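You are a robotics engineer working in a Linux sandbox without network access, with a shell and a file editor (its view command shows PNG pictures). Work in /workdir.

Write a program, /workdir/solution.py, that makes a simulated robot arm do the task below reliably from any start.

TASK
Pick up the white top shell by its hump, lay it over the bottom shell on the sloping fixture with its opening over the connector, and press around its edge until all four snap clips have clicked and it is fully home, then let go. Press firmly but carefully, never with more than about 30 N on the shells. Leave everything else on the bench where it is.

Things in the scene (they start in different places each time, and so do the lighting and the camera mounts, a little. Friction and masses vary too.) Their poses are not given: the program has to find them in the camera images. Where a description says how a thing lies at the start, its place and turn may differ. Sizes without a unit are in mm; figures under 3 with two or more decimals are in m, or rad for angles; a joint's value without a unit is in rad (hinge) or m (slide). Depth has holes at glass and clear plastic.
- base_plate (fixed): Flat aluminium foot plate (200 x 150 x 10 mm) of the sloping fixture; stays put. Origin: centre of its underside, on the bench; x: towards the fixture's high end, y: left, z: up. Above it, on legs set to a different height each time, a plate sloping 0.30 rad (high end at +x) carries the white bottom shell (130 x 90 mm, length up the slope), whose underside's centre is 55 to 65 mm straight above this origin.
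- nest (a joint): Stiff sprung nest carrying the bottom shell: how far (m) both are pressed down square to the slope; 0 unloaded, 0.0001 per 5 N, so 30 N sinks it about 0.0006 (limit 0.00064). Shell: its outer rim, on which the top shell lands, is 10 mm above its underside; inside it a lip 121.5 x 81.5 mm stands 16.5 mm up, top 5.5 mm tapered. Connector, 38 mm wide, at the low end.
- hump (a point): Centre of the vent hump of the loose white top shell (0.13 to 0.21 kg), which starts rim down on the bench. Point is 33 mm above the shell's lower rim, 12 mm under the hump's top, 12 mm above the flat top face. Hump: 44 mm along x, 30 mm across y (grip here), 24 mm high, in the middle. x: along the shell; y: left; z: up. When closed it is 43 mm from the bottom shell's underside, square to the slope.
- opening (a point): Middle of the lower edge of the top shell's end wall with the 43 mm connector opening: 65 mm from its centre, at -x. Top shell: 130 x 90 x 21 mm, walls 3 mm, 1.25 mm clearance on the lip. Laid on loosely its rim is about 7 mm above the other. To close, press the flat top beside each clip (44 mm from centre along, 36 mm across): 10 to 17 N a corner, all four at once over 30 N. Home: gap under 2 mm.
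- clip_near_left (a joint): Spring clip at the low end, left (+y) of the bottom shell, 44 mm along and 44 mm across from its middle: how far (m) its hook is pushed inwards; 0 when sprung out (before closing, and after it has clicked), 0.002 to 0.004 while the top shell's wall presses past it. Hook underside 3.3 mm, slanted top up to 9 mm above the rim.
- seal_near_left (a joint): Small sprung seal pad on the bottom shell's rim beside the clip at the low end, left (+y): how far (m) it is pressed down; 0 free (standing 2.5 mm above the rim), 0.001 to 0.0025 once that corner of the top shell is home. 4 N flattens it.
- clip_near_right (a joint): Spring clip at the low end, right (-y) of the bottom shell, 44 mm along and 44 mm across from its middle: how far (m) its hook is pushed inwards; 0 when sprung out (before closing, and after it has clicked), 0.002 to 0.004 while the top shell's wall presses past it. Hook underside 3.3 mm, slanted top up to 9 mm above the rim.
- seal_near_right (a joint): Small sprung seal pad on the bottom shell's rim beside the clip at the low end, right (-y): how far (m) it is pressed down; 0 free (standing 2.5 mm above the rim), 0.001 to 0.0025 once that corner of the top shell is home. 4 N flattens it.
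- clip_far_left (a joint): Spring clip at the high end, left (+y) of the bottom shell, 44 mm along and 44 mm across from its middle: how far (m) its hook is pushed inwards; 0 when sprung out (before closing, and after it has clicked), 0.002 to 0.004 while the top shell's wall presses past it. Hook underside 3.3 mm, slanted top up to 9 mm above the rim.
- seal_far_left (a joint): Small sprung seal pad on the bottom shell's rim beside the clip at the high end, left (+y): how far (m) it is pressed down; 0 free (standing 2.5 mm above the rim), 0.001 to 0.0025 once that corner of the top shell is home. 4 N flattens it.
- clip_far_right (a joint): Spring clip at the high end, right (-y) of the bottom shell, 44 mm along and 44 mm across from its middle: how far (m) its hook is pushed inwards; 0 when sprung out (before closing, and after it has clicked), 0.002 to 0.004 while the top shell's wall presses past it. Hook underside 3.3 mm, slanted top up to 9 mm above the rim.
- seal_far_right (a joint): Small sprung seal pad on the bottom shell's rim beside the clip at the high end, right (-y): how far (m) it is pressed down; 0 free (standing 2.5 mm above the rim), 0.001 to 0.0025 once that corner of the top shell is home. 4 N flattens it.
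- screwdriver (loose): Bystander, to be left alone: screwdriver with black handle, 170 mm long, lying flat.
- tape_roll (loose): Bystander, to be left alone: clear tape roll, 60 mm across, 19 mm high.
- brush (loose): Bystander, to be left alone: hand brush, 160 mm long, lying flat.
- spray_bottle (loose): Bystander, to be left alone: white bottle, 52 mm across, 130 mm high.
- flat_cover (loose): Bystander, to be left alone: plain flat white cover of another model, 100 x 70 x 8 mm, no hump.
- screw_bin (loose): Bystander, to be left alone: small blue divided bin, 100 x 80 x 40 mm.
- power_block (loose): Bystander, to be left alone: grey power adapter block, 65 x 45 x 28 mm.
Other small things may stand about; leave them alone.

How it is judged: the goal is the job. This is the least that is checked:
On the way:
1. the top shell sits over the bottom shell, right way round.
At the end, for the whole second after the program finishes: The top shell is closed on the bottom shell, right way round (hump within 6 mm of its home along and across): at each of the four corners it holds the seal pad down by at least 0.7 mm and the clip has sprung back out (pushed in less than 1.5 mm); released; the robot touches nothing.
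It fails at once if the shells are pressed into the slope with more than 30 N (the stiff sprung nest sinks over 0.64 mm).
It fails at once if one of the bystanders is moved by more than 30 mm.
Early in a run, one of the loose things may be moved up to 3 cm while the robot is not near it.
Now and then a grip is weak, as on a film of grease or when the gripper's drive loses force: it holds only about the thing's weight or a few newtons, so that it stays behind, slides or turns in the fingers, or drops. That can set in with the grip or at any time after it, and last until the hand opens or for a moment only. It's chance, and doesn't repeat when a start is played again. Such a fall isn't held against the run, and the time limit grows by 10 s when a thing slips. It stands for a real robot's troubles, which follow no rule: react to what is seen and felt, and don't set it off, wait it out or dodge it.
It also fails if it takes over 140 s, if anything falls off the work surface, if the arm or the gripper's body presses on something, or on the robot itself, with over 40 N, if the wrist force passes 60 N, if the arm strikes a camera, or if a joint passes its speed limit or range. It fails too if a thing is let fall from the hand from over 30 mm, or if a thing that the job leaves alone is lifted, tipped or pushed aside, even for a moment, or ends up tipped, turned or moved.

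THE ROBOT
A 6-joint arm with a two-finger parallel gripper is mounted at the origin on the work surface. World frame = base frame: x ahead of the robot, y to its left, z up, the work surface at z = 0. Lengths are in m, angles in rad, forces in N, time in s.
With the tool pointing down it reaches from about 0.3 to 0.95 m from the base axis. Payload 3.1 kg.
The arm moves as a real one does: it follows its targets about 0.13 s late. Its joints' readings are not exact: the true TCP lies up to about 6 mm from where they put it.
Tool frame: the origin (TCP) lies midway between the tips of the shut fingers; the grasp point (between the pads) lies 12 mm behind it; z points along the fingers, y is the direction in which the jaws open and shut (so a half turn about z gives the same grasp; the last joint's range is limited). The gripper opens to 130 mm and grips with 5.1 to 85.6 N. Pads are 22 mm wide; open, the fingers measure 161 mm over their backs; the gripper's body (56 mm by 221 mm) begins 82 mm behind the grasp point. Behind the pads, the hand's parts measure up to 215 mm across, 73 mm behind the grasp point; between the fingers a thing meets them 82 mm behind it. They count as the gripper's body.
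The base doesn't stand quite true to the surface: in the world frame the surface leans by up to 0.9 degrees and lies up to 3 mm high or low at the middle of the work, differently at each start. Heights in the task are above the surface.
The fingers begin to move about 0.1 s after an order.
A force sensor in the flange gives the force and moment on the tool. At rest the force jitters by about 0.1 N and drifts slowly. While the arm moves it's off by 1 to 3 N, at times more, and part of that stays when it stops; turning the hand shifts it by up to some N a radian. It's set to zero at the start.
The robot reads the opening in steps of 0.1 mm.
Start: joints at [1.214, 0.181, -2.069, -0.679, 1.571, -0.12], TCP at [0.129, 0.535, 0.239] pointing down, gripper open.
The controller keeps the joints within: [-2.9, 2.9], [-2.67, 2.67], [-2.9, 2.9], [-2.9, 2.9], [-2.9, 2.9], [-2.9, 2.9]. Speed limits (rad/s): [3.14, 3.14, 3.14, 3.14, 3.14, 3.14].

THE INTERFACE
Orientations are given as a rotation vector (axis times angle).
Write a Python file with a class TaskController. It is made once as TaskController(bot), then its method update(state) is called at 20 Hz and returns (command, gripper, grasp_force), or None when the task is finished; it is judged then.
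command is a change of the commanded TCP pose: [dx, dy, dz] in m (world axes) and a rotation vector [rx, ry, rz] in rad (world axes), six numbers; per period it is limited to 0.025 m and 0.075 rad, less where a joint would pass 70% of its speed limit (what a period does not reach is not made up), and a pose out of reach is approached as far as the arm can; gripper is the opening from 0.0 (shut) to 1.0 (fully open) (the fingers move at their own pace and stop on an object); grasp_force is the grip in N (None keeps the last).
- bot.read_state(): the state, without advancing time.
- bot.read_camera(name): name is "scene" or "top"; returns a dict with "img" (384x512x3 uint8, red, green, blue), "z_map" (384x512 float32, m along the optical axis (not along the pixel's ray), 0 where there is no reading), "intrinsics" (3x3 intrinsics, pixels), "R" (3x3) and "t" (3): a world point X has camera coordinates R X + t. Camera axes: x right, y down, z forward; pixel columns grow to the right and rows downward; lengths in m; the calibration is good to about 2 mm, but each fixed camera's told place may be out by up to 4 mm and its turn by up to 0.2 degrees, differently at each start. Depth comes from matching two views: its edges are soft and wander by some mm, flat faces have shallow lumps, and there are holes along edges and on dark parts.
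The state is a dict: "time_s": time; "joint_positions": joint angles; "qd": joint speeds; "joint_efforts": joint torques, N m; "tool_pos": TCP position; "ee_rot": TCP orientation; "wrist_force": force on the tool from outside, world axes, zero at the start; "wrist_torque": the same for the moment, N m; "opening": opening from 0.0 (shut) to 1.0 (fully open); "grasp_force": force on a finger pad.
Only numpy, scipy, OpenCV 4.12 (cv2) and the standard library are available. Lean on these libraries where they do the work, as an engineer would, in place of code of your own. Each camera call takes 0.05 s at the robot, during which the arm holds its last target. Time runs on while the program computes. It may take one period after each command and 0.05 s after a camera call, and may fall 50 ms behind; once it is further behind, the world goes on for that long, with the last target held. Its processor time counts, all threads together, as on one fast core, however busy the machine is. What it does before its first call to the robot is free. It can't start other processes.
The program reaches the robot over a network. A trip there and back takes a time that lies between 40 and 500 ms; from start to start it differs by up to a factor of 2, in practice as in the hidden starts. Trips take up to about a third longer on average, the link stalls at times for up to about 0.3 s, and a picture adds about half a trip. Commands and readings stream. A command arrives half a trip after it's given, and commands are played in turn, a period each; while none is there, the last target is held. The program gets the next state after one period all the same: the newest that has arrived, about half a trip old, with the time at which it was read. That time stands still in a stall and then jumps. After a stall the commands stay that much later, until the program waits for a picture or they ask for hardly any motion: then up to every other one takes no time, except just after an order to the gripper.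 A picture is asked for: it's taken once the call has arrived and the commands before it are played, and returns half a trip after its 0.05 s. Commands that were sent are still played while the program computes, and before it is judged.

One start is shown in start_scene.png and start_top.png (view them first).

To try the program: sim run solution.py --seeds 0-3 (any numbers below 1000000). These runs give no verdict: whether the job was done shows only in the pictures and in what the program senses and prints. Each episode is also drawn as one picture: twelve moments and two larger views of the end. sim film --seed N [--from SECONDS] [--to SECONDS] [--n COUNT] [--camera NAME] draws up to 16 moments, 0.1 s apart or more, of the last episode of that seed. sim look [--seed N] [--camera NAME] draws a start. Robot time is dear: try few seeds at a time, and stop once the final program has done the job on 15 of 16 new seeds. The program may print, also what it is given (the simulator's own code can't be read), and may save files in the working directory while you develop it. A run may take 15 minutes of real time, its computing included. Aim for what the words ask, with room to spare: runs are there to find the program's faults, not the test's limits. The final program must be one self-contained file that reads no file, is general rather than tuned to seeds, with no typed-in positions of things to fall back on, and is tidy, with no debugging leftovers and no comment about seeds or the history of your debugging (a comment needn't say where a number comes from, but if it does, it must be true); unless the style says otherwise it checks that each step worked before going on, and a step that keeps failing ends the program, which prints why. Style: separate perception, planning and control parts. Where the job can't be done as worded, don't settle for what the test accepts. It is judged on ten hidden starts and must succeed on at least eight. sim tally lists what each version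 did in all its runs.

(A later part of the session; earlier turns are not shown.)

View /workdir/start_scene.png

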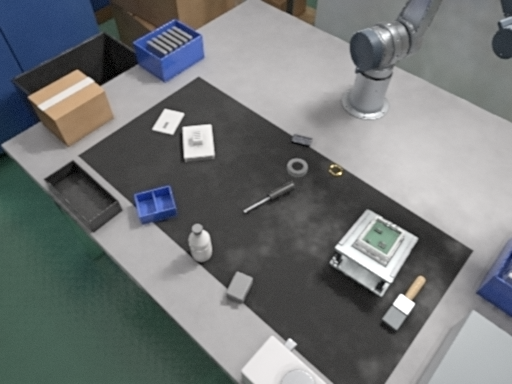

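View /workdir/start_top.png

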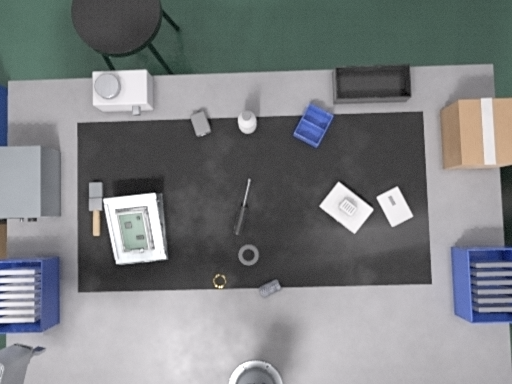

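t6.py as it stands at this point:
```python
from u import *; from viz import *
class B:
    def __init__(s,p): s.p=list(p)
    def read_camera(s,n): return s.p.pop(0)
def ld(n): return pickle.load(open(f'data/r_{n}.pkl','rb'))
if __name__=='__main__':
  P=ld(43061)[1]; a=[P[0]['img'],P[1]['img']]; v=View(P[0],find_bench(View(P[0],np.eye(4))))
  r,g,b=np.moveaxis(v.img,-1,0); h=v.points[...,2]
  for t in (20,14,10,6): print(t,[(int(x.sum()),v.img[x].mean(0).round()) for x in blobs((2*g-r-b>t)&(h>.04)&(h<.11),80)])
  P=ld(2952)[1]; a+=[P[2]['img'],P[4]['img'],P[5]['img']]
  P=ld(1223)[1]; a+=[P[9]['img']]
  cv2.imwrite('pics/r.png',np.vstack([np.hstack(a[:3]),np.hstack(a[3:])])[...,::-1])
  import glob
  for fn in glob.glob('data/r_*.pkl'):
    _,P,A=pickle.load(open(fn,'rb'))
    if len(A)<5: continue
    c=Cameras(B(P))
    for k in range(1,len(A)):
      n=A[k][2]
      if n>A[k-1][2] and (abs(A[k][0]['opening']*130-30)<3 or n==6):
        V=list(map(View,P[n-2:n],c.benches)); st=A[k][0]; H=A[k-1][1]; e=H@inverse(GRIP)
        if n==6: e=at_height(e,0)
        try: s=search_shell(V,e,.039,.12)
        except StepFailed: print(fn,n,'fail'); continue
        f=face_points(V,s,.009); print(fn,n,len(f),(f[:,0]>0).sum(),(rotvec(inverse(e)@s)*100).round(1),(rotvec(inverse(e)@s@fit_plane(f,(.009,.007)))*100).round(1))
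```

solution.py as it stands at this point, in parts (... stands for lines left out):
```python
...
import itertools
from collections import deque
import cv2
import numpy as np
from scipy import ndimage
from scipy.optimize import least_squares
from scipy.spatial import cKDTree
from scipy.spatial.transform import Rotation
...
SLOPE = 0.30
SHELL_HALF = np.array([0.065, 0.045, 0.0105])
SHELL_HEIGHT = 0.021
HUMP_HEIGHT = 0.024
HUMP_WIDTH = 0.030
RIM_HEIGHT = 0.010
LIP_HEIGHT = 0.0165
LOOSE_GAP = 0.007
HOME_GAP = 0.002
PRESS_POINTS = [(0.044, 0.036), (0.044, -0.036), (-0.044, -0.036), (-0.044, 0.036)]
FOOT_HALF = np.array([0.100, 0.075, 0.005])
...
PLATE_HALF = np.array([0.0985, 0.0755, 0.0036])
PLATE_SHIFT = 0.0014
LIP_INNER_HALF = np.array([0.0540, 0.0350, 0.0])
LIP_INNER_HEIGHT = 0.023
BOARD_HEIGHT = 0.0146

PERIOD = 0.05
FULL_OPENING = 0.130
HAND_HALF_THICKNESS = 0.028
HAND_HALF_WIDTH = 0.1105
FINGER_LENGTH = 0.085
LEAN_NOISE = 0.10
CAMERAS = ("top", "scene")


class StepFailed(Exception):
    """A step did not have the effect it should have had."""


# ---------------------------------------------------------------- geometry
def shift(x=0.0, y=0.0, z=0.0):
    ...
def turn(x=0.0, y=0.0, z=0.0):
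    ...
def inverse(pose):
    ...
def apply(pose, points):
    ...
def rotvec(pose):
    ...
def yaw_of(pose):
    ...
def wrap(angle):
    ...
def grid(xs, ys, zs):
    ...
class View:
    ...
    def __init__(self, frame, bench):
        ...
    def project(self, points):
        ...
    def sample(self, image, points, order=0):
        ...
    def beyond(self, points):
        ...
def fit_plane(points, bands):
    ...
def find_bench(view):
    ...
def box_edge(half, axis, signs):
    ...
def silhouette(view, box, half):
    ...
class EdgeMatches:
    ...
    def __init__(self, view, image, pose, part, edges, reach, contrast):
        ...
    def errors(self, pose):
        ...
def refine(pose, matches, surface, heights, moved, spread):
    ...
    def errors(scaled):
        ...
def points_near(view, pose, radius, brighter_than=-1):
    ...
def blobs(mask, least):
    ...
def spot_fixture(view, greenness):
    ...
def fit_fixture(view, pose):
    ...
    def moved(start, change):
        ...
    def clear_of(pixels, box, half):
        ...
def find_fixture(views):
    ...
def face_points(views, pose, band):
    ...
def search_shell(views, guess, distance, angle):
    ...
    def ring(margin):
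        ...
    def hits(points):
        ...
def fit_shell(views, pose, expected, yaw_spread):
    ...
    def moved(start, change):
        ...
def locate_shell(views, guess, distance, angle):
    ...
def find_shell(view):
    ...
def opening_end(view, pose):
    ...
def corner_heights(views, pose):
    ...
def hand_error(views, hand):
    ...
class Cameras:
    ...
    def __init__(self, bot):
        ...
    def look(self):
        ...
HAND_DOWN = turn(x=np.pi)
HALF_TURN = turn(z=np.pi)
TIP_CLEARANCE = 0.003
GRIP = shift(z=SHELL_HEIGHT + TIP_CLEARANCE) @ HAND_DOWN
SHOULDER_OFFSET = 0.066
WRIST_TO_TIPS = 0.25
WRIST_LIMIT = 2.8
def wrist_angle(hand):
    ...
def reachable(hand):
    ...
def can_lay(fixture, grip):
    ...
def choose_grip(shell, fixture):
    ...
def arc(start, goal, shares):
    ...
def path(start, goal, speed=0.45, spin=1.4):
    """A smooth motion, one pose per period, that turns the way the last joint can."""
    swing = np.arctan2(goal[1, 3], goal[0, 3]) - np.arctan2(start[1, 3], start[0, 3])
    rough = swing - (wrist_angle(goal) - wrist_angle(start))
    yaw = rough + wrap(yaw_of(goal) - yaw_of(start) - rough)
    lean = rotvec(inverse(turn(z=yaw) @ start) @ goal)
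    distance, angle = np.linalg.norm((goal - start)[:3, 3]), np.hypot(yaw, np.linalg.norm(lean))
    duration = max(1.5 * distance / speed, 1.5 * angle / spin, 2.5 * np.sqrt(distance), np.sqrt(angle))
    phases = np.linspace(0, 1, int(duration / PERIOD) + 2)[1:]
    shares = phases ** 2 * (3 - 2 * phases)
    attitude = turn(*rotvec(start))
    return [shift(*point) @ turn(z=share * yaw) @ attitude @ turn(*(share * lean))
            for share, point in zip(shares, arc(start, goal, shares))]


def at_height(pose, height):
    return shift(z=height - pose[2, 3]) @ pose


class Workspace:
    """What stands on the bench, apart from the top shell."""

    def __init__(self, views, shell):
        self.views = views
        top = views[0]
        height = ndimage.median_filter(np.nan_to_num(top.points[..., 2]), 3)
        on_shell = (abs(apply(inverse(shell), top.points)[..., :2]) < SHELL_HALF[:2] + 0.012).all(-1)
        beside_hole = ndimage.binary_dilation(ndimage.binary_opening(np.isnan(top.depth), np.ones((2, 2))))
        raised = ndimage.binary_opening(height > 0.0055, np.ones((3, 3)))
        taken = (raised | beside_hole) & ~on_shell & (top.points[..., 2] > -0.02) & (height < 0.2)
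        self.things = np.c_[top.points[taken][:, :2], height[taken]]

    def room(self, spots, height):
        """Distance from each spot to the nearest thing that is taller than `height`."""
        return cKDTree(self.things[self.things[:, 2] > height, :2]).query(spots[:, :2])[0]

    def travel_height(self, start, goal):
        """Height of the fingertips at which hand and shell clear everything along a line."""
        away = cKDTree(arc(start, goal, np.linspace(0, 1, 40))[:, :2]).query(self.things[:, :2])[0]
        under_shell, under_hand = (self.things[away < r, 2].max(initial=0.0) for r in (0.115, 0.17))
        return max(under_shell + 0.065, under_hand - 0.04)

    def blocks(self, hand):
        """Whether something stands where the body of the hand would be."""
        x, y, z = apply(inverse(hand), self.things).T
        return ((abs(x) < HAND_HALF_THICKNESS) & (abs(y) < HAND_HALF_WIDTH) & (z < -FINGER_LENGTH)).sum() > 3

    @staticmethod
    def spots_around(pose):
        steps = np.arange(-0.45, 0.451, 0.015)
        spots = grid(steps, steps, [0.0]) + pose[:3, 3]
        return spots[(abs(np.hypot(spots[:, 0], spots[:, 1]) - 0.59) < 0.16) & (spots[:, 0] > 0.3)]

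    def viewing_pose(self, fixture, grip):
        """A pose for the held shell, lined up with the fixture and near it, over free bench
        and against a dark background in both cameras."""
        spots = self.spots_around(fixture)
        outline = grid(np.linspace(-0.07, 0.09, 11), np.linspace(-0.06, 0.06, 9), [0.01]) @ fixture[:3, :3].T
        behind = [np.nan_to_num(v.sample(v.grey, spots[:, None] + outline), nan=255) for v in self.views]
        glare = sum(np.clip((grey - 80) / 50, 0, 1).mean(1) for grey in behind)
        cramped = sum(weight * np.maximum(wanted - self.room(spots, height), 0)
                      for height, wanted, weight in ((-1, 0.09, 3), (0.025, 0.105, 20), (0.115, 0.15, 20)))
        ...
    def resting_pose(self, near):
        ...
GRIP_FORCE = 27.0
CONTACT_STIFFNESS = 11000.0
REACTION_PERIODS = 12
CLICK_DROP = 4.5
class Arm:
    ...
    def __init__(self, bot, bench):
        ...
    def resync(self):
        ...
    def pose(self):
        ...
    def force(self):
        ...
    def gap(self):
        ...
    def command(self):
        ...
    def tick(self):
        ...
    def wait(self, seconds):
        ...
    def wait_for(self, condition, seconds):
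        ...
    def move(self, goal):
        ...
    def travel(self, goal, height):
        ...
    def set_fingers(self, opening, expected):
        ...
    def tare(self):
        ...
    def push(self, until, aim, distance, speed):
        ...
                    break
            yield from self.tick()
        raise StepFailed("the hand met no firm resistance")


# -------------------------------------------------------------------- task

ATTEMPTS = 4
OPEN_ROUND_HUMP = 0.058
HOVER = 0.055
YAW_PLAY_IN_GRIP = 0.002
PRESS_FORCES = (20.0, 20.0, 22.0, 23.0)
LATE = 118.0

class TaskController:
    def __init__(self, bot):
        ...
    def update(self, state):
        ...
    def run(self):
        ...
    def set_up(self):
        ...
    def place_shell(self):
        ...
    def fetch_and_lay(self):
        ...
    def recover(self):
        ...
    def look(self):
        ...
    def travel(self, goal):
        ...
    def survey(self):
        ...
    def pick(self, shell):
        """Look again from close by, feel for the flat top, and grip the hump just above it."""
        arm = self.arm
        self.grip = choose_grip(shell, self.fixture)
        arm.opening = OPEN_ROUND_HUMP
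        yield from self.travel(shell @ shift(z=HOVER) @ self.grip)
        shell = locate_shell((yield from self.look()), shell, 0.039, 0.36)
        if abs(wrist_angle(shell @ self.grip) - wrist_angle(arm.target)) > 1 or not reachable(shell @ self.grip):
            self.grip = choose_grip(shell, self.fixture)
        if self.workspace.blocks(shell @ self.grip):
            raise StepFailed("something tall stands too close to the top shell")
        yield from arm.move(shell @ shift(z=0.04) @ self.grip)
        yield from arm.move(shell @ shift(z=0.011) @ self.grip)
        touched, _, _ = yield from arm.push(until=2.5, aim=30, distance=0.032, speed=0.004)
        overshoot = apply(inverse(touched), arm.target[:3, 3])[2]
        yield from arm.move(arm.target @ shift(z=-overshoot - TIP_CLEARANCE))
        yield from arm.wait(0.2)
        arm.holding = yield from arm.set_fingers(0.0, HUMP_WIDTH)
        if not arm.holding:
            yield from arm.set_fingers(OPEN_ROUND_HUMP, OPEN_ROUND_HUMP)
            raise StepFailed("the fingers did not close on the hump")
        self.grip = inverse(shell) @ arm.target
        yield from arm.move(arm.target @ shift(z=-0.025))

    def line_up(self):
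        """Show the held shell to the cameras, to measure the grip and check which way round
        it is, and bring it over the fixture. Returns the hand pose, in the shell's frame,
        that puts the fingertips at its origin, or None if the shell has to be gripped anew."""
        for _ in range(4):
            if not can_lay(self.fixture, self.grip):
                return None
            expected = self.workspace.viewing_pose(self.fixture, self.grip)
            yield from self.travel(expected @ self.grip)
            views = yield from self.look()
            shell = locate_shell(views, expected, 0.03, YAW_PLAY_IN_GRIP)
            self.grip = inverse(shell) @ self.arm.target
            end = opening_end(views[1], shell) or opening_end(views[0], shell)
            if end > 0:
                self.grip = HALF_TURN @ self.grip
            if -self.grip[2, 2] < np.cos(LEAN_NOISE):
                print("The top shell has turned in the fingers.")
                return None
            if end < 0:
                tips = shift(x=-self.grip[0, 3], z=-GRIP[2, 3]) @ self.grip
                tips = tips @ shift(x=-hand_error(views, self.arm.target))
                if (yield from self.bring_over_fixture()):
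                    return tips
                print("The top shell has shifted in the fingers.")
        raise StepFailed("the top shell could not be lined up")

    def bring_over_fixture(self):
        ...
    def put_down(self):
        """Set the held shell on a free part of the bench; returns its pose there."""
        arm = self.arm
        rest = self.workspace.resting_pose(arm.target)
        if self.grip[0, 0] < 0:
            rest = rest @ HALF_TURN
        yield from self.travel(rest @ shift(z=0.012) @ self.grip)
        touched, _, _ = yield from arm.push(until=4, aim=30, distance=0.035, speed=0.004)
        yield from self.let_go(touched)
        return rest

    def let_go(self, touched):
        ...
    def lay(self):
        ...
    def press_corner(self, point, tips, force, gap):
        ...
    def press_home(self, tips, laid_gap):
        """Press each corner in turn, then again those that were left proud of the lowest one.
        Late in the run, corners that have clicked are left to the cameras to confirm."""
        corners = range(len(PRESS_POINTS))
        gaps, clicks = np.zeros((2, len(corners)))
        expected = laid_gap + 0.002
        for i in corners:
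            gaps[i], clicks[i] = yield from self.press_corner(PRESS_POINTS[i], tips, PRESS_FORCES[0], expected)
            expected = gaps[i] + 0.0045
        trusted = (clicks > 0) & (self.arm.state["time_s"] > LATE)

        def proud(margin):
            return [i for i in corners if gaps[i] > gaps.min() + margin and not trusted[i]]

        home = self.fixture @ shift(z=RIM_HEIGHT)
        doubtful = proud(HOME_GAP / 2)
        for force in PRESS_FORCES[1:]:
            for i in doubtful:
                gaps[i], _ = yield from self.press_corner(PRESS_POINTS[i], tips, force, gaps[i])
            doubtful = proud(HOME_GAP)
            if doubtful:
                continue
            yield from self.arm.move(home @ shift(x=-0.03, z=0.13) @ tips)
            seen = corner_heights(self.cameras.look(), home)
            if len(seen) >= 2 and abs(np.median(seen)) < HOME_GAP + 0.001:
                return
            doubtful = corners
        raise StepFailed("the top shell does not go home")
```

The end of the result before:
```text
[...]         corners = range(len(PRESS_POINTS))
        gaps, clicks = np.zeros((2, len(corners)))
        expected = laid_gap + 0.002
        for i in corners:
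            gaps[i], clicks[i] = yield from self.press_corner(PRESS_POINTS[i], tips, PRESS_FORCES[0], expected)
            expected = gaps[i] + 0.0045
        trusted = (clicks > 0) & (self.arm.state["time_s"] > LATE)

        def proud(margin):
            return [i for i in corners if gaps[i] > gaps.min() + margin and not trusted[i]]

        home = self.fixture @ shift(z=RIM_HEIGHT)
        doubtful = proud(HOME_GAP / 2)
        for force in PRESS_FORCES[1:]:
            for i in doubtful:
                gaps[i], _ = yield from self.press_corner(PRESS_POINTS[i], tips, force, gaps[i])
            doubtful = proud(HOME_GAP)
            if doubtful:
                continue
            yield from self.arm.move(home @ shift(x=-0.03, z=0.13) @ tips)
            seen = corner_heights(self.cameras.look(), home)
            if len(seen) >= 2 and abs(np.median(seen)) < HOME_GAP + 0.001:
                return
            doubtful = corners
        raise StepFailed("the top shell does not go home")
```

```bash
cd /workdir; sed -i 's/expected = laid_gap + 0.002/expected = max(laid_gap + 0.002, LOOSE_GAP)/; s/clear everything along a line/clear everything on the way/' solution.py; python3 -m pyflakes solution.py 2>/dev/null; sim run solution.py --seeds 100-107 2>&1 | grep -v printed | sed -z 's/\n    Pressed at ([^)]*) with/ |/g; s/(forces smoothed[^)]*)//g'
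```

```text
seed 100: ran (89.45 s, 0.61 s of it while the program computed)
  peaks : {'wrist_N': 26.97, 'joint_speed': 0.7} | 21 N: 1 clicks, gap 2.7 mm. | 21 N: 1 clicks, gap 1.9 mm. | 20 N: 2 clicks, gap -0.3 mm. | 20 N: 0 clicks, gap 0.3 mm. | 22 N: 0 clicks, gap 0.9 mm. | 21 N: 0 clicks, gap 0.4 mm.
    Done: the top shell is closed.
seed 101: ran (88.02 s, 0.58 s of it while the program computed)
  peaks : {'wrist_N': 27.42, 'joint_speed': 0.28} | 22 N: 1 clicks, gap -2.6 mm. | 20 N: 1 clicks, gap -3.0 mm. | 21 N: 2 clicks, gap -4.9 mm. | 21 N: 0 clicks, gap -5.1 mm. | 21 N: 0 clicks, gap -4.4 mm. | 22 N: 0 clicks, gap -4.3 mm.
    Done: the top shell is closed.
seed 102: ran (94.28 s, 0.68 s of it while the program computed)
  peaks : {'wrist_N': 25.26, 'joint_speed': 0.43} | 21 N: 1 clicks, gap 3.1 mm. | 21 N: 1 clicks, gap 2.5 mm. | 21 N: 2 clicks, gap 0.5 mm. | 21 N: 0 clicks, gap 0.8 mm. | 20 N: 0 clicks, gap 1.2 mm. | 21 N: 0 clicks, gap 1.0 mm.
    Done: the top shell is closed.
seed 103: ran (91.07 s, 0.58 s of it while the program computed)
  peaks : {'wrist_N': 25.72, 'joint_speed': 0.26} | 20 N: 1 clicks, gap 3.3 mm. | 22 N: 0 clicks, gap 3.6 mm. | 20 N: 1 clicks, gap 2.0 mm. | 20 N: 0 clicks, gap 1.4 mm. | 20 N: 0 clicks, gap 1.7 mm. | 22 N: 0 clicks, gap 2.3 mm.
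    Done: the top shell is closed.
seed 104: ran (90.06 s, 0.58 s of it while the program computed)
  peaks : {'wrist_N': 26.15, 'joint_speed': 0.44} | 21 N: 1 clicks, gap 1.8 mm. | 21 N: 1 clicks, gap 1.0 mm. | 21 N: 2 clicks, gap -1.4 mm. | 20 N: 0 clicks, gap -1.0 mm. | 21 N: 0 clicks, gap -0.2 mm. | 21 N: 0 clicks, gap -0.4 mm.
    Done: the top shell is closed.
seed 105: ran (87.58 s, 0.6 s of it while the program computed)
  peaks : {'wrist_N': 24.93, 'joint_speed': 0.28} | 20 N: 1 clicks, gap 3.3 mm. | 20 N: 1 clicks, gap 2.8 mm. | 21 N: 2 clicks, gap 1.0 mm. | 20 N: 0 clicks, gap 1.2 mm. | 21 N: 0 clicks, gap 1.6 mm. | 21 N: 0 clicks, gap 1.5 mm.
    Done: the top shell is closed.
seed 106: ran (53.83 s, 1.52 s of it while the program computed)
  peaks : {'wrist_N': 2.39, 'joint_speed': 0.24}
    Attempt failed: something tall stands too close to the top shell.
    Attempt failed: something tall stands too close to the top shell.
    Attempt failed: something tall stands too close to the top shell.
    Attempt failed: something tall stands too close to the top shell.
    Giving up: the top shell is not in place after 4 attempts.
seed 107: ran (84.31 s, 0.57 s of it while the program computed)
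  peaks : {'wrist_N': 24.78, 'joint_speed': 0.56} | 21 N: 1 clicks, gap 3.3 mm. | 20 N: 1 clicks, gap 2.5 mm. | 21 N: 2 clicks, gap 0.4 mm. | 21 N: 0 clicks, gap 0.9 mm. | 21 N: 0 clicks, gap 1.4 mm. | 20 N: 0 clicks, gap 1.0 mm.
    Done: the top shell is closed.
seed 100 drawn, picture: /workdir/pics/film_45_100.png
seed 101 drawn, picture: /workdir/pics/film_45_101.png
seed 102 drawn, picture: /workdir/pics/film_45_102.png
seed 103 drawn, picture: /workdir/pics/film_45_103.png
seed 104 drawn, picture: /workdir/pics/film_45_104.png
seed 105 drawn, picture: /workdir/pics/film_45_105.png
seed 106 drawn, picture: /workdir/pics/film_45_106.png
seed 107 drawn, picture: /workdir/pics/film_45_107.png
8 run
```

View /workdir/pics/film_45_106.png

```bash
cd /workdir; python3 mk.py; sed 's/^ATTEMPTS = 4/ATTEMPTS = 2/' dev.py > dev2.py; sim run dev2.py --seeds 106
```

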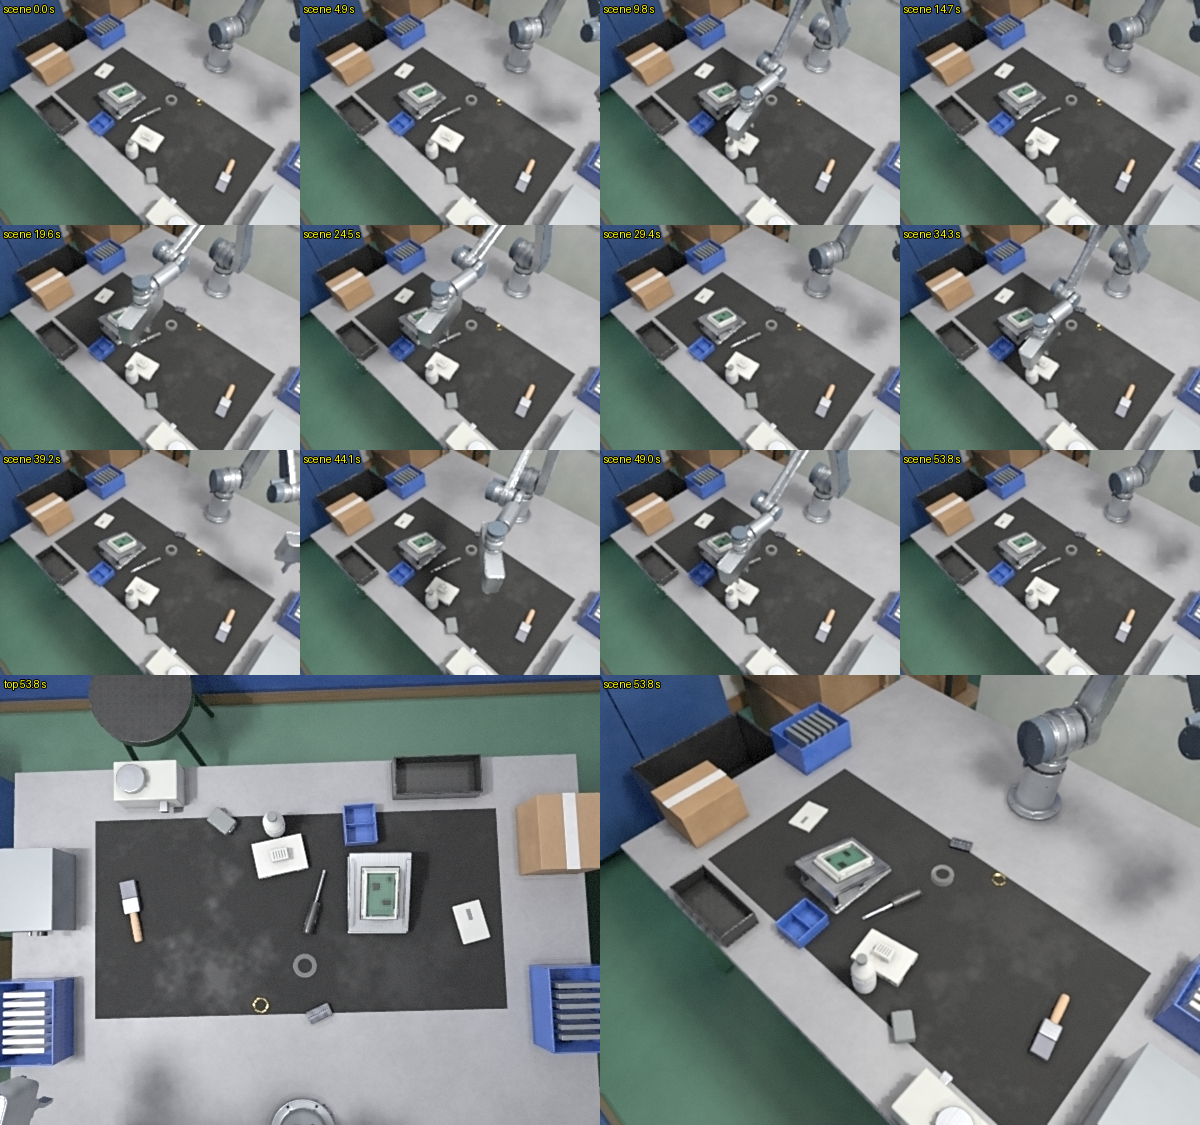

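```text
seed 106: ran (28.52 s, 0.87 s of it while the program computed)
  peaks (forces smoothed over 0.04 s; joint_speed as a share of its limit): {'wrist_N': 2.23, 'joint_speed': 0.24}
  printed:
    0.0 room [0.08] [0.67, 0.05, -0.0] [0.59, -0.21, 0.06]
    Attempt failed: something tall stands too close to the top shell.
    14.0 room [0.06] [0.7, 0.04, -0.0] [0.59, -0.21, 0.06]
    Attempt failed: something tall stands too close to the top shell.
    Giving up: the top shell is not in place after 2 attempts.
    26.7 data/r_6228.pkl peaks []
seed 106 drawn, picture: /workdir/pics/film_46_106.png
1 run
```

```bash
cd /workdir; python3 - <<'E'
s=open('solution.py').read()
def rep(a,b):
    global s
    assert s.count(a)==1,a; s=s.replace(a,b)
def between(a,b,new):
    global s
    i=s.index(a); j=s.index(b,i); s=s[:i]+new+s[j:]
between('    def blocks','    @staticmethod','''    def blocks(self, hand):
        """Whether something stands where the body of the hand would be, or very near."""
        columns = np.vstack([self.things * (1, 1, share) for share in (1.0, 0.85, 0.7, 0.55)])
        x, y, z = apply(inverse(hand), columns).T
        inside = (abs(x) < HAND_HALF_THICKNESS + 0.012) & (abs(y) < HAND_HALF_WIDTH + 0.012)
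        return (inside & (z < -FINGER_LENGTH)).sum() > 3

    def clear_grip(self, shell, grip):
        """The grip, leant just enough for the hand to miss any tall neighbour of the shell."""
        for angle in (0.0, 0.4, -0.4, 0.6, -0.6, 0.7, -0.7):
            if not self.blocks(shell @ leant(grip, angle)) and reachable(shell @ leant(grip, angle)):
                return leant(grip, angle)
        raise StepFailed("something tall stands too close to the top shell")

''')
rep('def arc(','''def leant(grip, angle):
    """A grip turned about the jaws' axis, with the pads' corners still clear of the flat top."""
    centred = shift(x=PAD_DEPTH * np.sin(angle), z=-PAD_HALF_WIDTH * abs(np.sin(angle)))
    return grip @ centred @ turn(y=angle)


def is_upright(grip):
    return -grip[2, 2] > np.cos(LEAN_NOISE)


def arc(''')
rep('FINGER_LENGTH = 0.085\n','FINGER_LENGTH = 0.085\nPAD_HALF_WIDTH = 0.011\nPAD_DEPTH = 0.012\n')
between('        if self.workspace.blocks(','        touched, _, _','''        self.grip = self.workspace.clear_grip(shell, self.grip)
        yield from arm.move(shell @ shift(z=HOVER) @ self.grip)
        yield from arm.move(shell @ self.grip @ shift(z=0.011 / self.grip[2, 2]))
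''')
rep('        yield from arm.move(arm.target @ shift(z=-0.025))','        yield from arm.move(shell @ shift(z=0.025) @ self.grip)')
rep('if not can_lay(self.fixture, self.grip):','if not (is_upright(self.grip) and can_lay(self.fixture, self.grip)):')
rep('if -self.grip[2, 2] < np.cos(LEAN_NOISE):','if not is_upright(self.grip):')
rep('''    distance, angle = np.linalg.norm((goal - start)[:3, 3]), np.hypot(yaw, np.linalg.norm(lean))
''','''    distance = np.linalg.norm((goal - start)[:3, 3])
    angle = np.hypot(max(abs(yaw), abs(yaw - swing)), np.linalg.norm(lean))
''')
open('solution.py','w').write(s)
E
python3 - <<'E'
from t6 import *
_,P,A=ld(6228); c=Cameras(B(P)); V=list(map(View,P[6:8],c.benches)); s=find_shell(V[0]); W=Workspace(V,s)
print([(a,W.blocks(s@leant(GRIP,a))) for a in (0,.4,-.4,.6,-.6,.7,-.7)]); g=W.clear_grip(s,GRIP); print(apply(g,[(0,0,-.012),(.011,0,0),(-.011,0,0)]))
E
python3 mk.py; sim run dev.py --seeds 106 | sed -z 's/\n    Pressed at ([^)]*) with/ |/g'; sim film --seed 106 --from 9 --to 26 --n 12
```

```text
[(0, np.True_), (0.4, np.True_), (-0.4, np.True_), (0.6, np.True_), (-0.6, np.False_), (0.7, np.False_), (-0.7, np.False_)]
[[-0.      0.      0.0401]
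 [ 0.0023  0.      0.024 ]
 [-0.0159  0.      0.0364]]
seed 106: ran (111.65 s, 0.76 s of it while the program computed)
  peaks (forces smoothed over 0.04 s; joint_speed as a share of its limit): {'wrist_N': 25.64, 'joint_speed': 0.47}
  printed:
    0.0 room [0.08] [0.67, 0.05, -0.0] [0.59, -0.21, 0.06]
    39.8 grip [5.08, 2.6, 28.85] 1.24 hand -4.54 at [-0.19, 0.02]
    39.8 notch 0.2 151.59 0.64
    44.0 seen gaps [-0.15, -1.32]
    52.2 laid [0.62, -0.22, 7.82]
    53.7 seen gaps [7.76, 6.48] | 21 N: 1 clicks, gap 3.9 mm. | 21 N: 1 clicks, gap 3.6 mm. | 21 N: 2 clicks, gap 1.6 mm. | 21 N: 0 clicks, gap 1.4 mm. | 21 N: 0 clicks, gap 2.1 mm. | 21 N: 0 clicks, gap 2.3 mm.
    108.7 seen gaps [0.41, -0.2, 1.24]
    Done: the top shell is closed.
    108.7 data/r_6228.pkl peaks [4.0, 8.0, 7.0, 10.0, 21.0, 21.0, 21.0, 21.0, 21.0, 21.0]
seed 106 drawn, picture: /workdir/pics/film_47_106.png
1 run
picture: /workdir/pics/part_0_106.png
```

View /workdir/pics/part_0_106.png

```bash
cd /workdir; python3 - <<'E'
from t6 import *
_,P,A=ld(6228); c=Cameras(B(P))
for f in (P[0],P[-2]):
    p=View(f,c.benches[0]).points.reshape(-1,3); k=(np.hypot(p[:,0]-.77,p[:,1]-.05)<.06)&(p[:,2]>.06)&(p[:,2]<.15); print('bottle',p[k].mean(0))
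E
```

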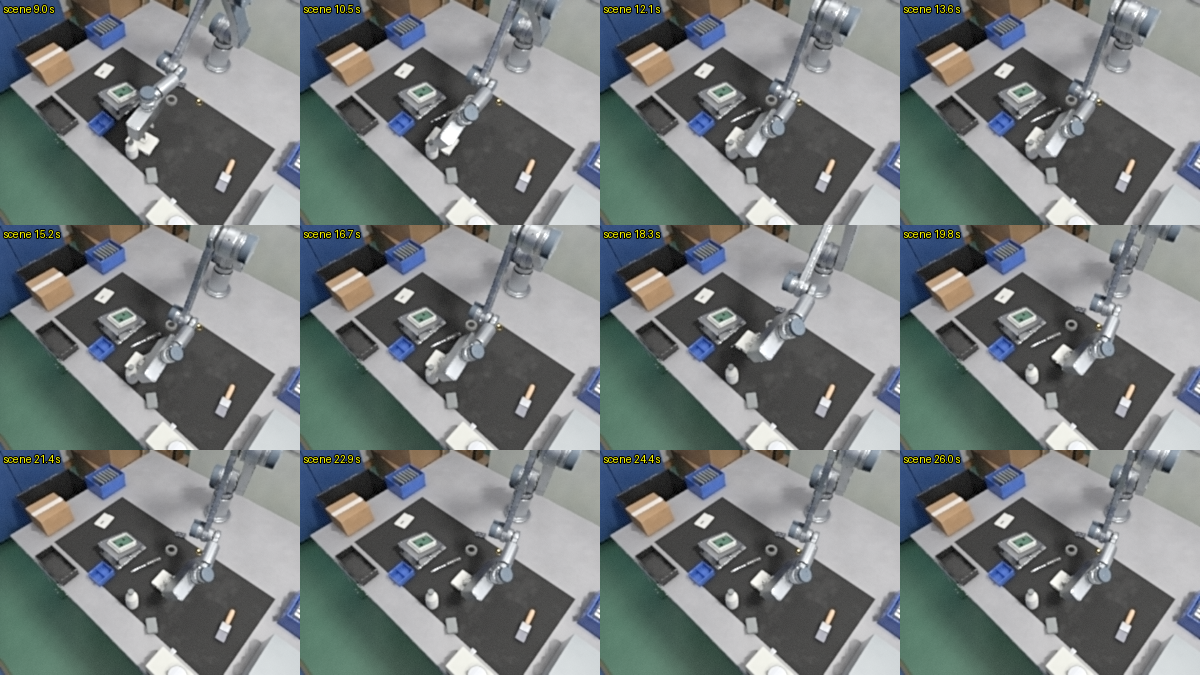

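```text
bottle [0.769  0.0475 0.0966]
bottle [0.7699 0.0475 0.0963]
```

```bash
cd /workdir; for r in 200-207 208-215; do sim run solution.py --seeds $r 2>&1; done | tee final.log | grep -v printed | sed -z 's/\n    Pressed at ([^)]*) with/ |/g; s/(forces smoothed[^)]*)//g'
```

```text
seed 200: ran (97.81 s, 0.6 s of it while the program computed)
  peaks : {'wrist_N': 25.76, 'joint_speed': 0.29} | 20 N: 1 clicks, gap 2.3 mm. | 20 N: 1 clicks, gap 1.5 mm. | 21 N: 1 clicks, gap 3.4 mm. | 21 N: 0 clicks, gap 0.1 mm. | 21 N: 0 clicks, gap 0.7 mm. | 20 N: 0 clicks, gap 0.0 mm. | 21 N: 0 clicks, gap -0.5 mm.
    Done: the top shell is closed.
seed 201: ran (89.18 s, 0.61 s of it while the program computed)
  peaks : {'wrist_N': 24.75, 'joint_speed': 0.27} | 20 N: 1 clicks, gap 3.1 mm. | 21 N: 1 clicks, gap 2.6 mm. | 21 N: 1 clicks, gap 0.5 mm. | 21 N: 0 clicks, gap 0.5 mm. | 20 N: 0 clicks, gap 1.2 mm. | 21 N: 0 clicks, gap 1.2 mm.
    Done: the top shell is closed.
seed 202: ran (91.27 s, 0.61 s of it while the program computed)
  peaks : {'wrist_N': 26.94, 'joint_speed': 0.27} | 20 N: 1 clicks, gap 1.0 mm. | 21 N: 1 clicks, gap 0.3 mm. | 20 N: 2 clicks, gap -1.6 mm. | 21 N: 0 clicks, gap -1.6 mm. | 21 N: 0 clicks, gap -0.9 mm. | 21 N: 0 clicks, gap -1.0 mm.
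    Done: the top shell is closed.
seed 203: ran (108.34 s, 0.78 s of it while the program computed)
  peaks : {'wrist_N': 24.99, 'joint_speed': 0.44} | 21 N: 1 clicks, gap 2.2 mm. | 21 N: 1 clicks, gap 1.7 mm. | 21 N: 2 clicks, gap -0.6 mm. | 20 N: 0 clicks, gap -0.5 mm. | 21 N: 0 clicks, gap 0.2 mm. | 21 N: 0 clicks, gap 0.2 mm.
    Done: the top shell is closed.
seed 204: ran (92.85 s, 0.57 s of it while the program computed)
  peaks : {'wrist_N': 25.62, 'joint_speed': 0.43} | 21 N: 1 clicks, gap 3.8 mm. | 20 N: 1 clicks, gap 2.7 mm. | 21 N: 2 clicks, gap 1.0 mm. | 21 N: 0 clicks, gap 1.5 mm. | 21 N: 0 clicks, gap 1.8 mm. | 21 N: 0 clicks, gap 1.4 mm.
    Done: the top shell is closed.
seed 205: ran (95.09 s, 0.68 s of it while the program computed)
  peaks : {'wrist_N': 26.47, 'joint_speed': 0.43} | 20 N: 1 clicks, gap 1.6 mm. | 21 N: 1 clicks, gap 1.1 mm. | 22 N: 2 clicks, gap -1.0 mm. | 20 N: 0 clicks, gap -0.8 mm. | 21 N: 0 clicks, gap -0.3 mm. | 21 N: 0 clicks, gap -0.5 mm.
    Done: the top shell is closed.
seed 206: ran (86.68 s, 0.56 s of it while the program computed)
  peaks : {'wrist_N': 24.55, 'joint_speed': 0.45} | 21 N: 1 clicks, gap 3.4 mm. | 21 N: 1 clicks, gap 2.6 mm. | 21 N: 2 clicks, gap 0.3 mm. | 21 N: 0 clicks, gap 0.7 mm. | 21 N: 0 clicks, gap 1.3 mm. | 21 N: 0 clicks, gap 1.1 mm.
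    Done: the top shell is closed.
seed 207: ran (87.59 s, 0.59 s of it while the program computed)
  peaks : {'wrist_N': 25.32, 'joint_speed': 0.44} | 21 N: 1 clicks, gap 4.2 mm. | 20 N: 1 clicks, gap 3.6 mm. | 22 N: 2 clicks, gap 1.5 mm. | 20 N: 0 clicks, gap 1.5 mm. | 22 N: 0 clicks, gap 2.3 mm. | 20 N: 0 clicks, gap 2.2 mm.
    Done: the top shell is closed.
seed 200 drawn, picture: /workdir/pics/film_55_200.png
seed 201 drawn, picture: /workdir/pics/film_55_201.png
seed 202 drawn, picture: /workdir/pics/film_55_202.png
seed 203 drawn, picture: /workdir/pics/film_55_203.png
seed 204 drawn, picture: /workdir/pics/film_55_204.png
seed 205 drawn, picture: /workdir/pics/film_55_205.png
seed 206 drawn, picture: /workdir/pics/film_55_206.png
seed 207 drawn, picture: /workdir/pics/film_55_207.png
8 run
seed 208: ran (91.82 s, 0.69 s of it while the program computed)
  peaks : {'wrist_N': 25.97, 'joint_speed': 0.43} | 20 N: 1 clicks, gap 1.0 mm. | 21 N: 1 clicks, gap 0.5 mm. | 22 N: 2 clicks, gap -1.7 mm. | 21 N: 0 clicks, gap -1.8 mm. | 21 N: 0 clicks, gap -0.9 mm. | 21 N: 0 clicks, gap -0.9 mm.
    Done: the top shell is closed.
seed 209: ran (87.5 s, 0.6 s of it while the program computed)
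  peaks : {'wrist_N': 24.69, 'joint_speed': 0.37} | 21 N: 1 clicks, gap 3.4 mm. | 21 N: 1 clicks, gap 2.8 mm. | 21 N: 2 clicks, gap 0.8 mm. | 21 N: 0 clicks, gap 1.0 mm. | 21 N: 0 clicks, gap 1.6 mm. | 20 N: 0 clicks, gap 1.4 mm.
    Done: the top shell is closed.
seed 210: ran (83.01 s, 0.56 s of it while the program computed)
  peaks : {'wrist_N': 25.14, 'joint_speed': 0.27} | 20 N: 1 clicks, gap 2.3 mm. | 20 N: 1 clicks, gap 1.7 mm. | 21 N: 2 clicks, gap -0.3 mm. | 21 N: 0 clicks, gap -0.2 mm. | 21 N: 0 clicks, gap 0.6 mm. | 22 N: 0 clicks, gap 0.6 mm.
    Done: the top shell is closed.
seed 211: ran (91.13 s, 0.58 s of it while the program computed)
  peaks : {'wrist_N': 26.03, 'joint_speed': 0.26} | 21 N: 1 clicks, gap 4.2 mm. | 21 N: 1 clicks, gap 3.6 mm. | 21 N: 2 clicks, gap 1.1 mm. | 20 N: 0 clicks, gap 1.2 mm. | 21 N: 0 clicks, gap 2.2 mm. | 21 N: 0 clicks, gap 2.1 mm.
    Done: the top shell is closed.
seed 212: ran (95.32 s, 0.68 s of it while the program computed)
  peaks : {'wrist_N': 25.44, 'joint_speed': 0.47} | 21 N: 1 clicks, gap 1.5 mm. | 21 N: 1 clicks, gap 1.2 mm. | 21 N: 2 clicks, gap -0.4 mm. | 21 N: 0 clicks, gap -0.7 mm. | 22 N: 0 clicks, gap -0.3 mm. | 22 N: 0 clicks, gap -0.1 mm.
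    Done: the top shell is closed.
seed 213: ran (87.61 s, 0.64 s of it while the program computed)
  peaks : {'wrist_N': 24.91, 'joint_speed': 0.28} | 20 N: 1 clicks, gap 2.7 mm. | 20 N: 1 clicks, gap 2.6 mm. | 22 N: 3 clicks, gap 0.5 mm. | 21 N: 0 clicks, gap -0.1 mm. | 21 N: 0 clicks, gap 0.9 mm. | 21 N: 0 clicks, gap 1.2 mm.
    Done: the top shell is closed.
seed 214: ran (118.91 s, 0.85 s of it while the program computed)
  peaks : {'wrist_N': 26.44, 'joint_speed': 0.44} | 21 N: 1 clicks, gap 1.7 mm. | 21 N: 1 clicks, gap 1.0 mm. | 21 N: 2 clicks, gap -1.3 mm. | 22 N: 0 clicks, gap -0.9 mm. | 21 N: 0 clicks, gap -0.2 mm. | 21 N: 0 clicks, gap -0.4 mm.
    Done: the top shell is closed.
seed 215: ran (88.08 s, 0.57 s of it while the program computed)
  peaks : {'wrist_N': 26.32, 'joint_speed': 0.25} | 21 N: 1 clicks, gap 1.9 mm. | 21 N: 1 clicks, gap 1.3 mm. | 22 N: 2 clicks, gap -1.0 mm. | 21 N: 0 clicks, gap -1.0 mm. | 22 N: 0 clicks, gap 0.0 mm. | 21 N: 0 clicks, gap -0.1 mm.
    Done: the top shell is closed.
seed 208 drawn, picture: /workdir/pics/film_63_208.png
seed 209 drawn, picture: /workdir/pics/film_63_209.png
seed 210 drawn, picture: /workdir/pics/film_63_210.png
seed 211 drawn, picture: /workdir/pics/film_63_211.png
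seed 212 drawn, picture: /workdir/pics/film_63_212.png
seed 213 drawn, picture: /workdir/pics/film_63_213.png
seed 214 drawn, picture: /workdir/pics/film_63_214.png
seed 215 drawn, picture: /workdir/pics/film_63_215.png
8 run
```

```bash
cd /workdir; sim tally | tail -25; python3 - <<'E'
import cv2,glob,numpy as np
o=[]
for s in range(200,216):
    im=cv2.imread(glob.glob(f'pics/film_*_{s}.png')[0]); a=im[:225,:300].mean(-1); b=im[450:675,900:].mean(-1)
    o.append(cv2.resize(np.dstack([b,b,a]).astype(np.uint8),(420,315),interpolation=cv2.INTER_CUBIC))
cv2.imwrite('pics/r.png',np.vstack([np.hstack(o[i:i+4]) for i in range(0,16,4)]))
E
grep -n -i 'seed\|pickle\|open(\|debug' solution.py; for c in $(grep -o '^[A-Z_]* =' solution.py | tr -d ' ='); do [ $(grep -c -w $c solution.py) -lt 2 ] && echo unused $c; done; wc -l solution.py
```

View /workdir/pics/r.png

View /workdir/pics/film_63_214.png

```text
versions 1-1: 8 runs
version 2, exp.py: 1 runs, on seeds 0; peak wrist force 25 N, highest fall 0 mm, largest shift of a thing to be left alone 0 mm
version 3, dev.py: 4 runs, on seeds 1-4; peak wrist force 27 N, highest fall 0 mm, largest shift of a thing to be left alone 0 mm
version 4, dev.py: 5 runs, on seeds 3-7; peak wrist force 18 N, highest fall 0 mm, largest shift of a thing to be left alone 0 mm
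version 5, dev.py: 3 runs, on seeds 3-5; peak wrist force 24 N, highest fall 0 mm, largest shift of a thing to be left alone 0 mm
version 6, dev.py: 6 runs, on seeds 6-11; peak wrist force 26 N, highest fall 0 mm, largest shift of a thing to be left alone 0 mm
version 7, dev.py: 7 runs, on seeds 10,12-17; peak wrist force 26 N, highest fall 0 mm, largest shift of a thing to be left alone 0 mm
version 8, dev_miss.py: 1 runs, on seeds 18; peak wrist force 26 N, highest fall 0 mm, largest shift of a thing to be left alone 0 mm
version 9, dev_askew.py: 2 runs, on seeds 16,19; peak wrist force 26 N, highest fall 2 mm, largest shift of a thing to be left alone 0 mm
version 10, solution.py: 8 runs, on seeds 100-107; peak wrist force 27 N, highest fall 0 mm, largest shift of a thing to be left alone 0 mm
version 11, dev2.py: 1 runs, on seeds 106; peak wrist force 2 N, highest fall 0 mm, largest shift of a thing to be left alone 0 mm
version 12, dev.py: 1 runs, on seeds 106; peak wrist force 26 N, highest fall 0 mm, largest shift of a thing to be left alone 0 mm
version 13, solution.py as it stands: 16 runs, on seeds 200-215; peak wrist force 27 N, highest fall 0 mm, largest shift of a thing to be left alone 0 mm
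908 solution.py
```

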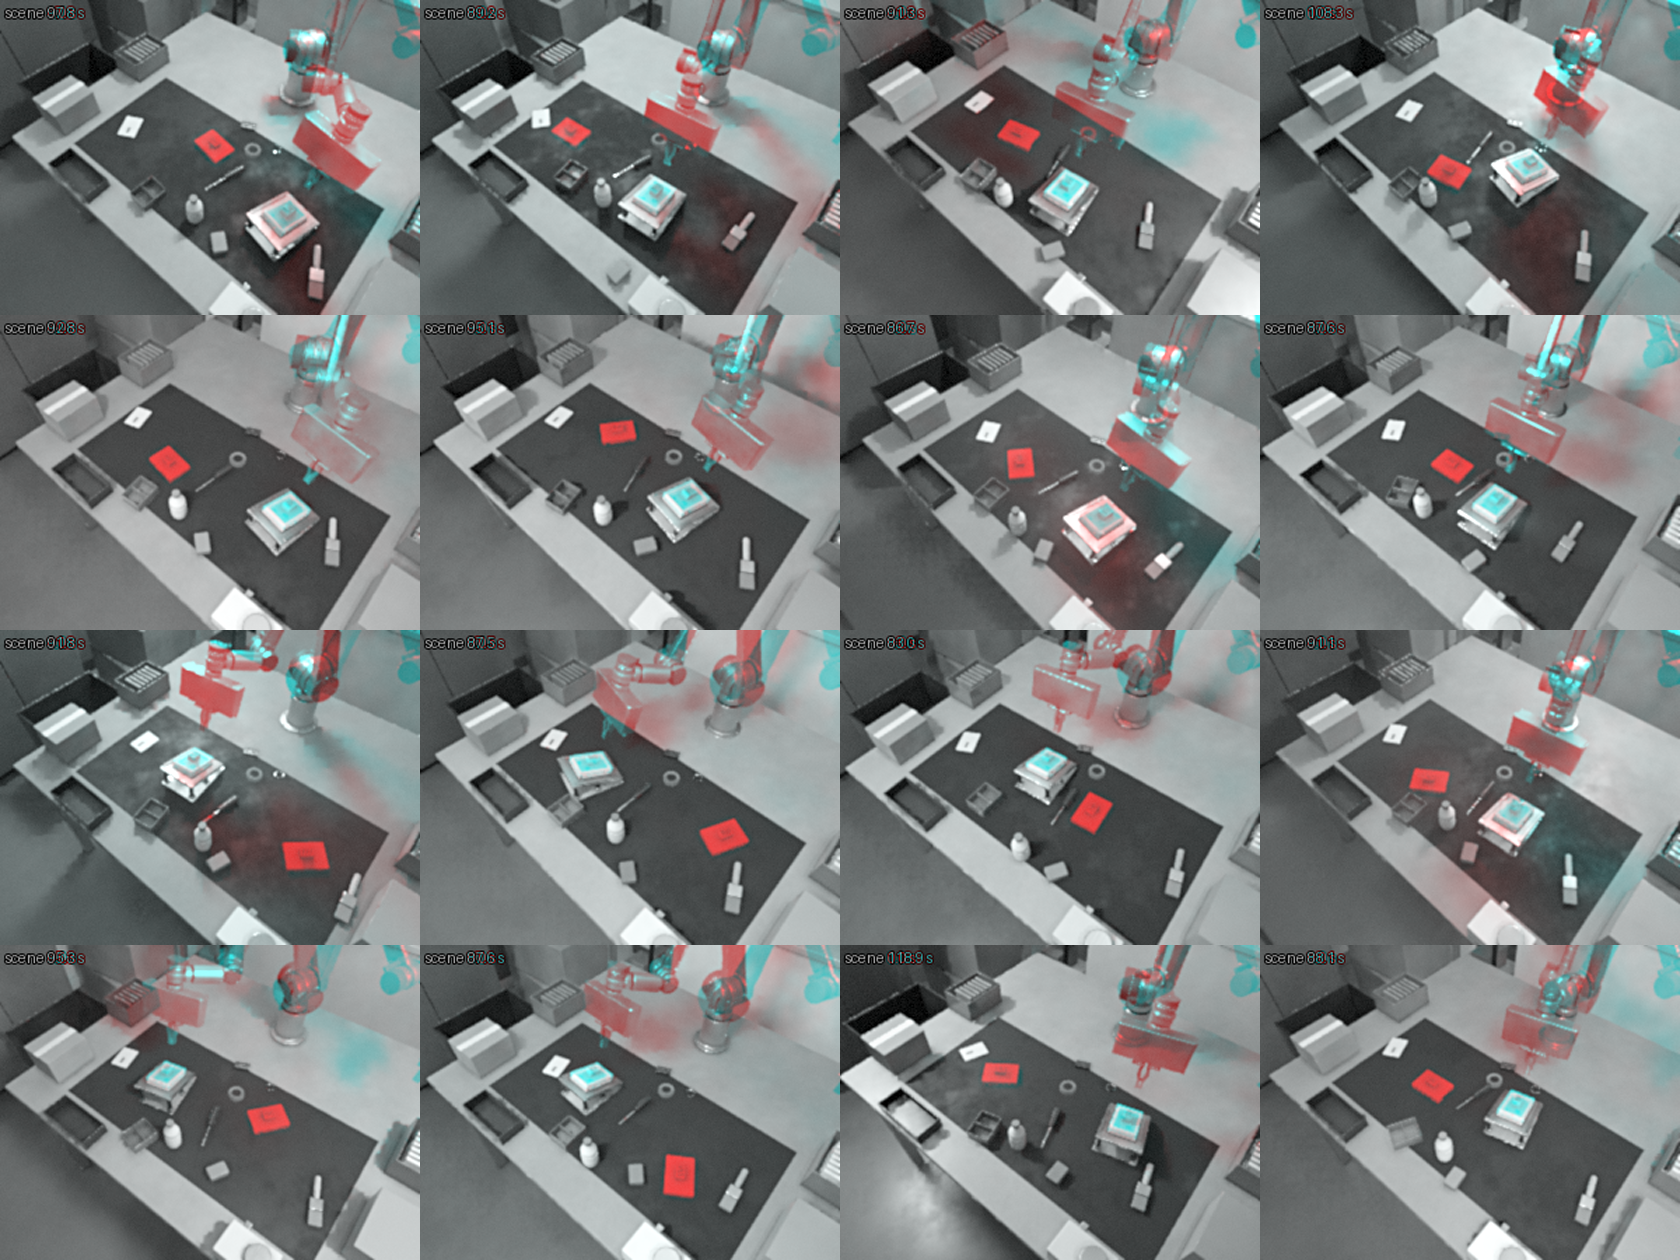

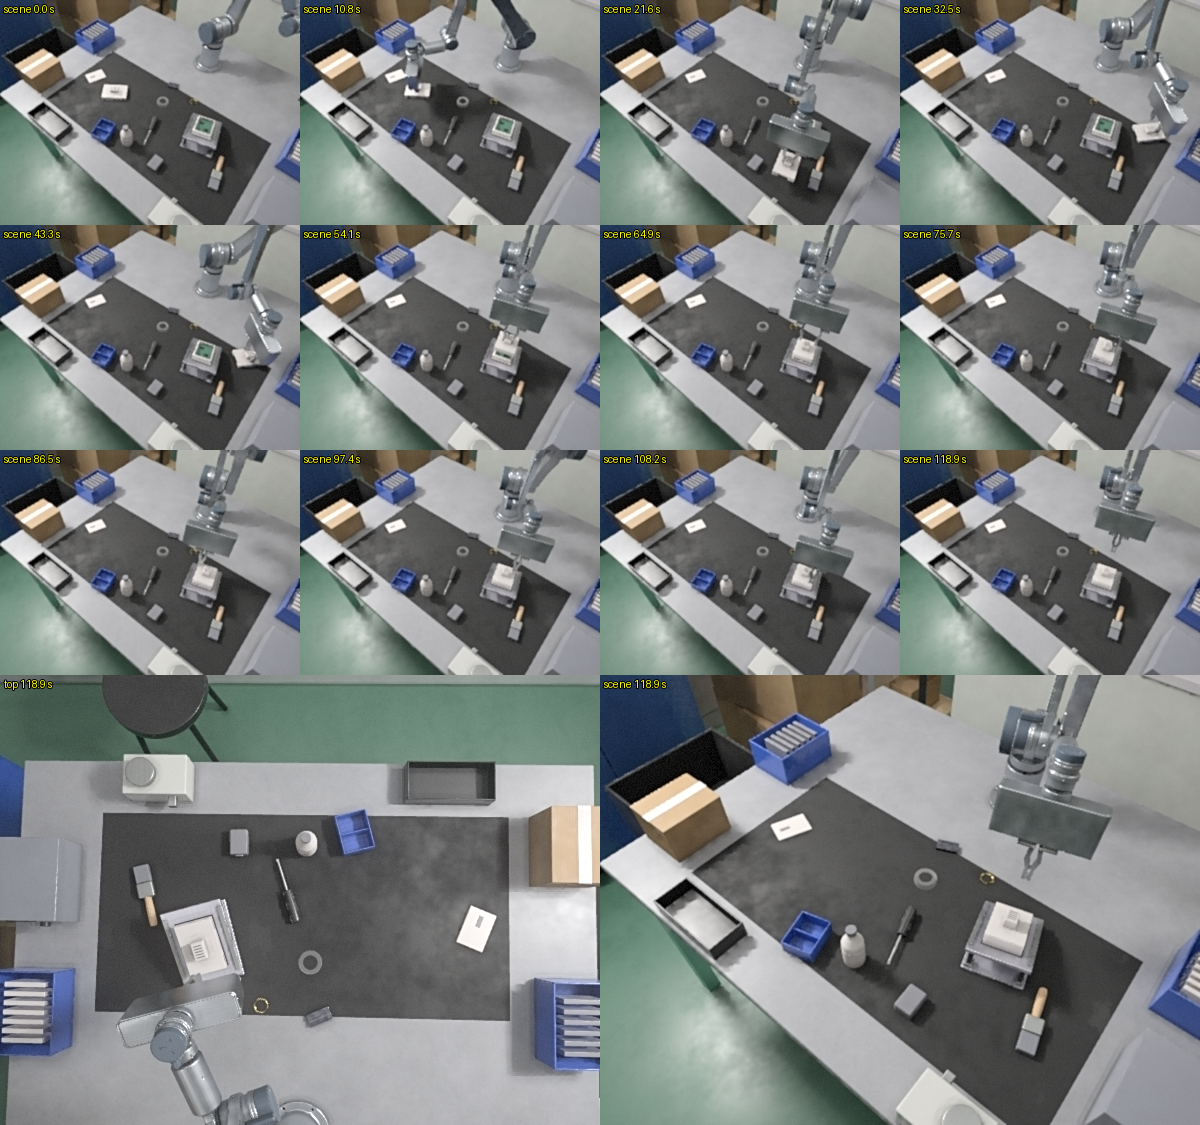

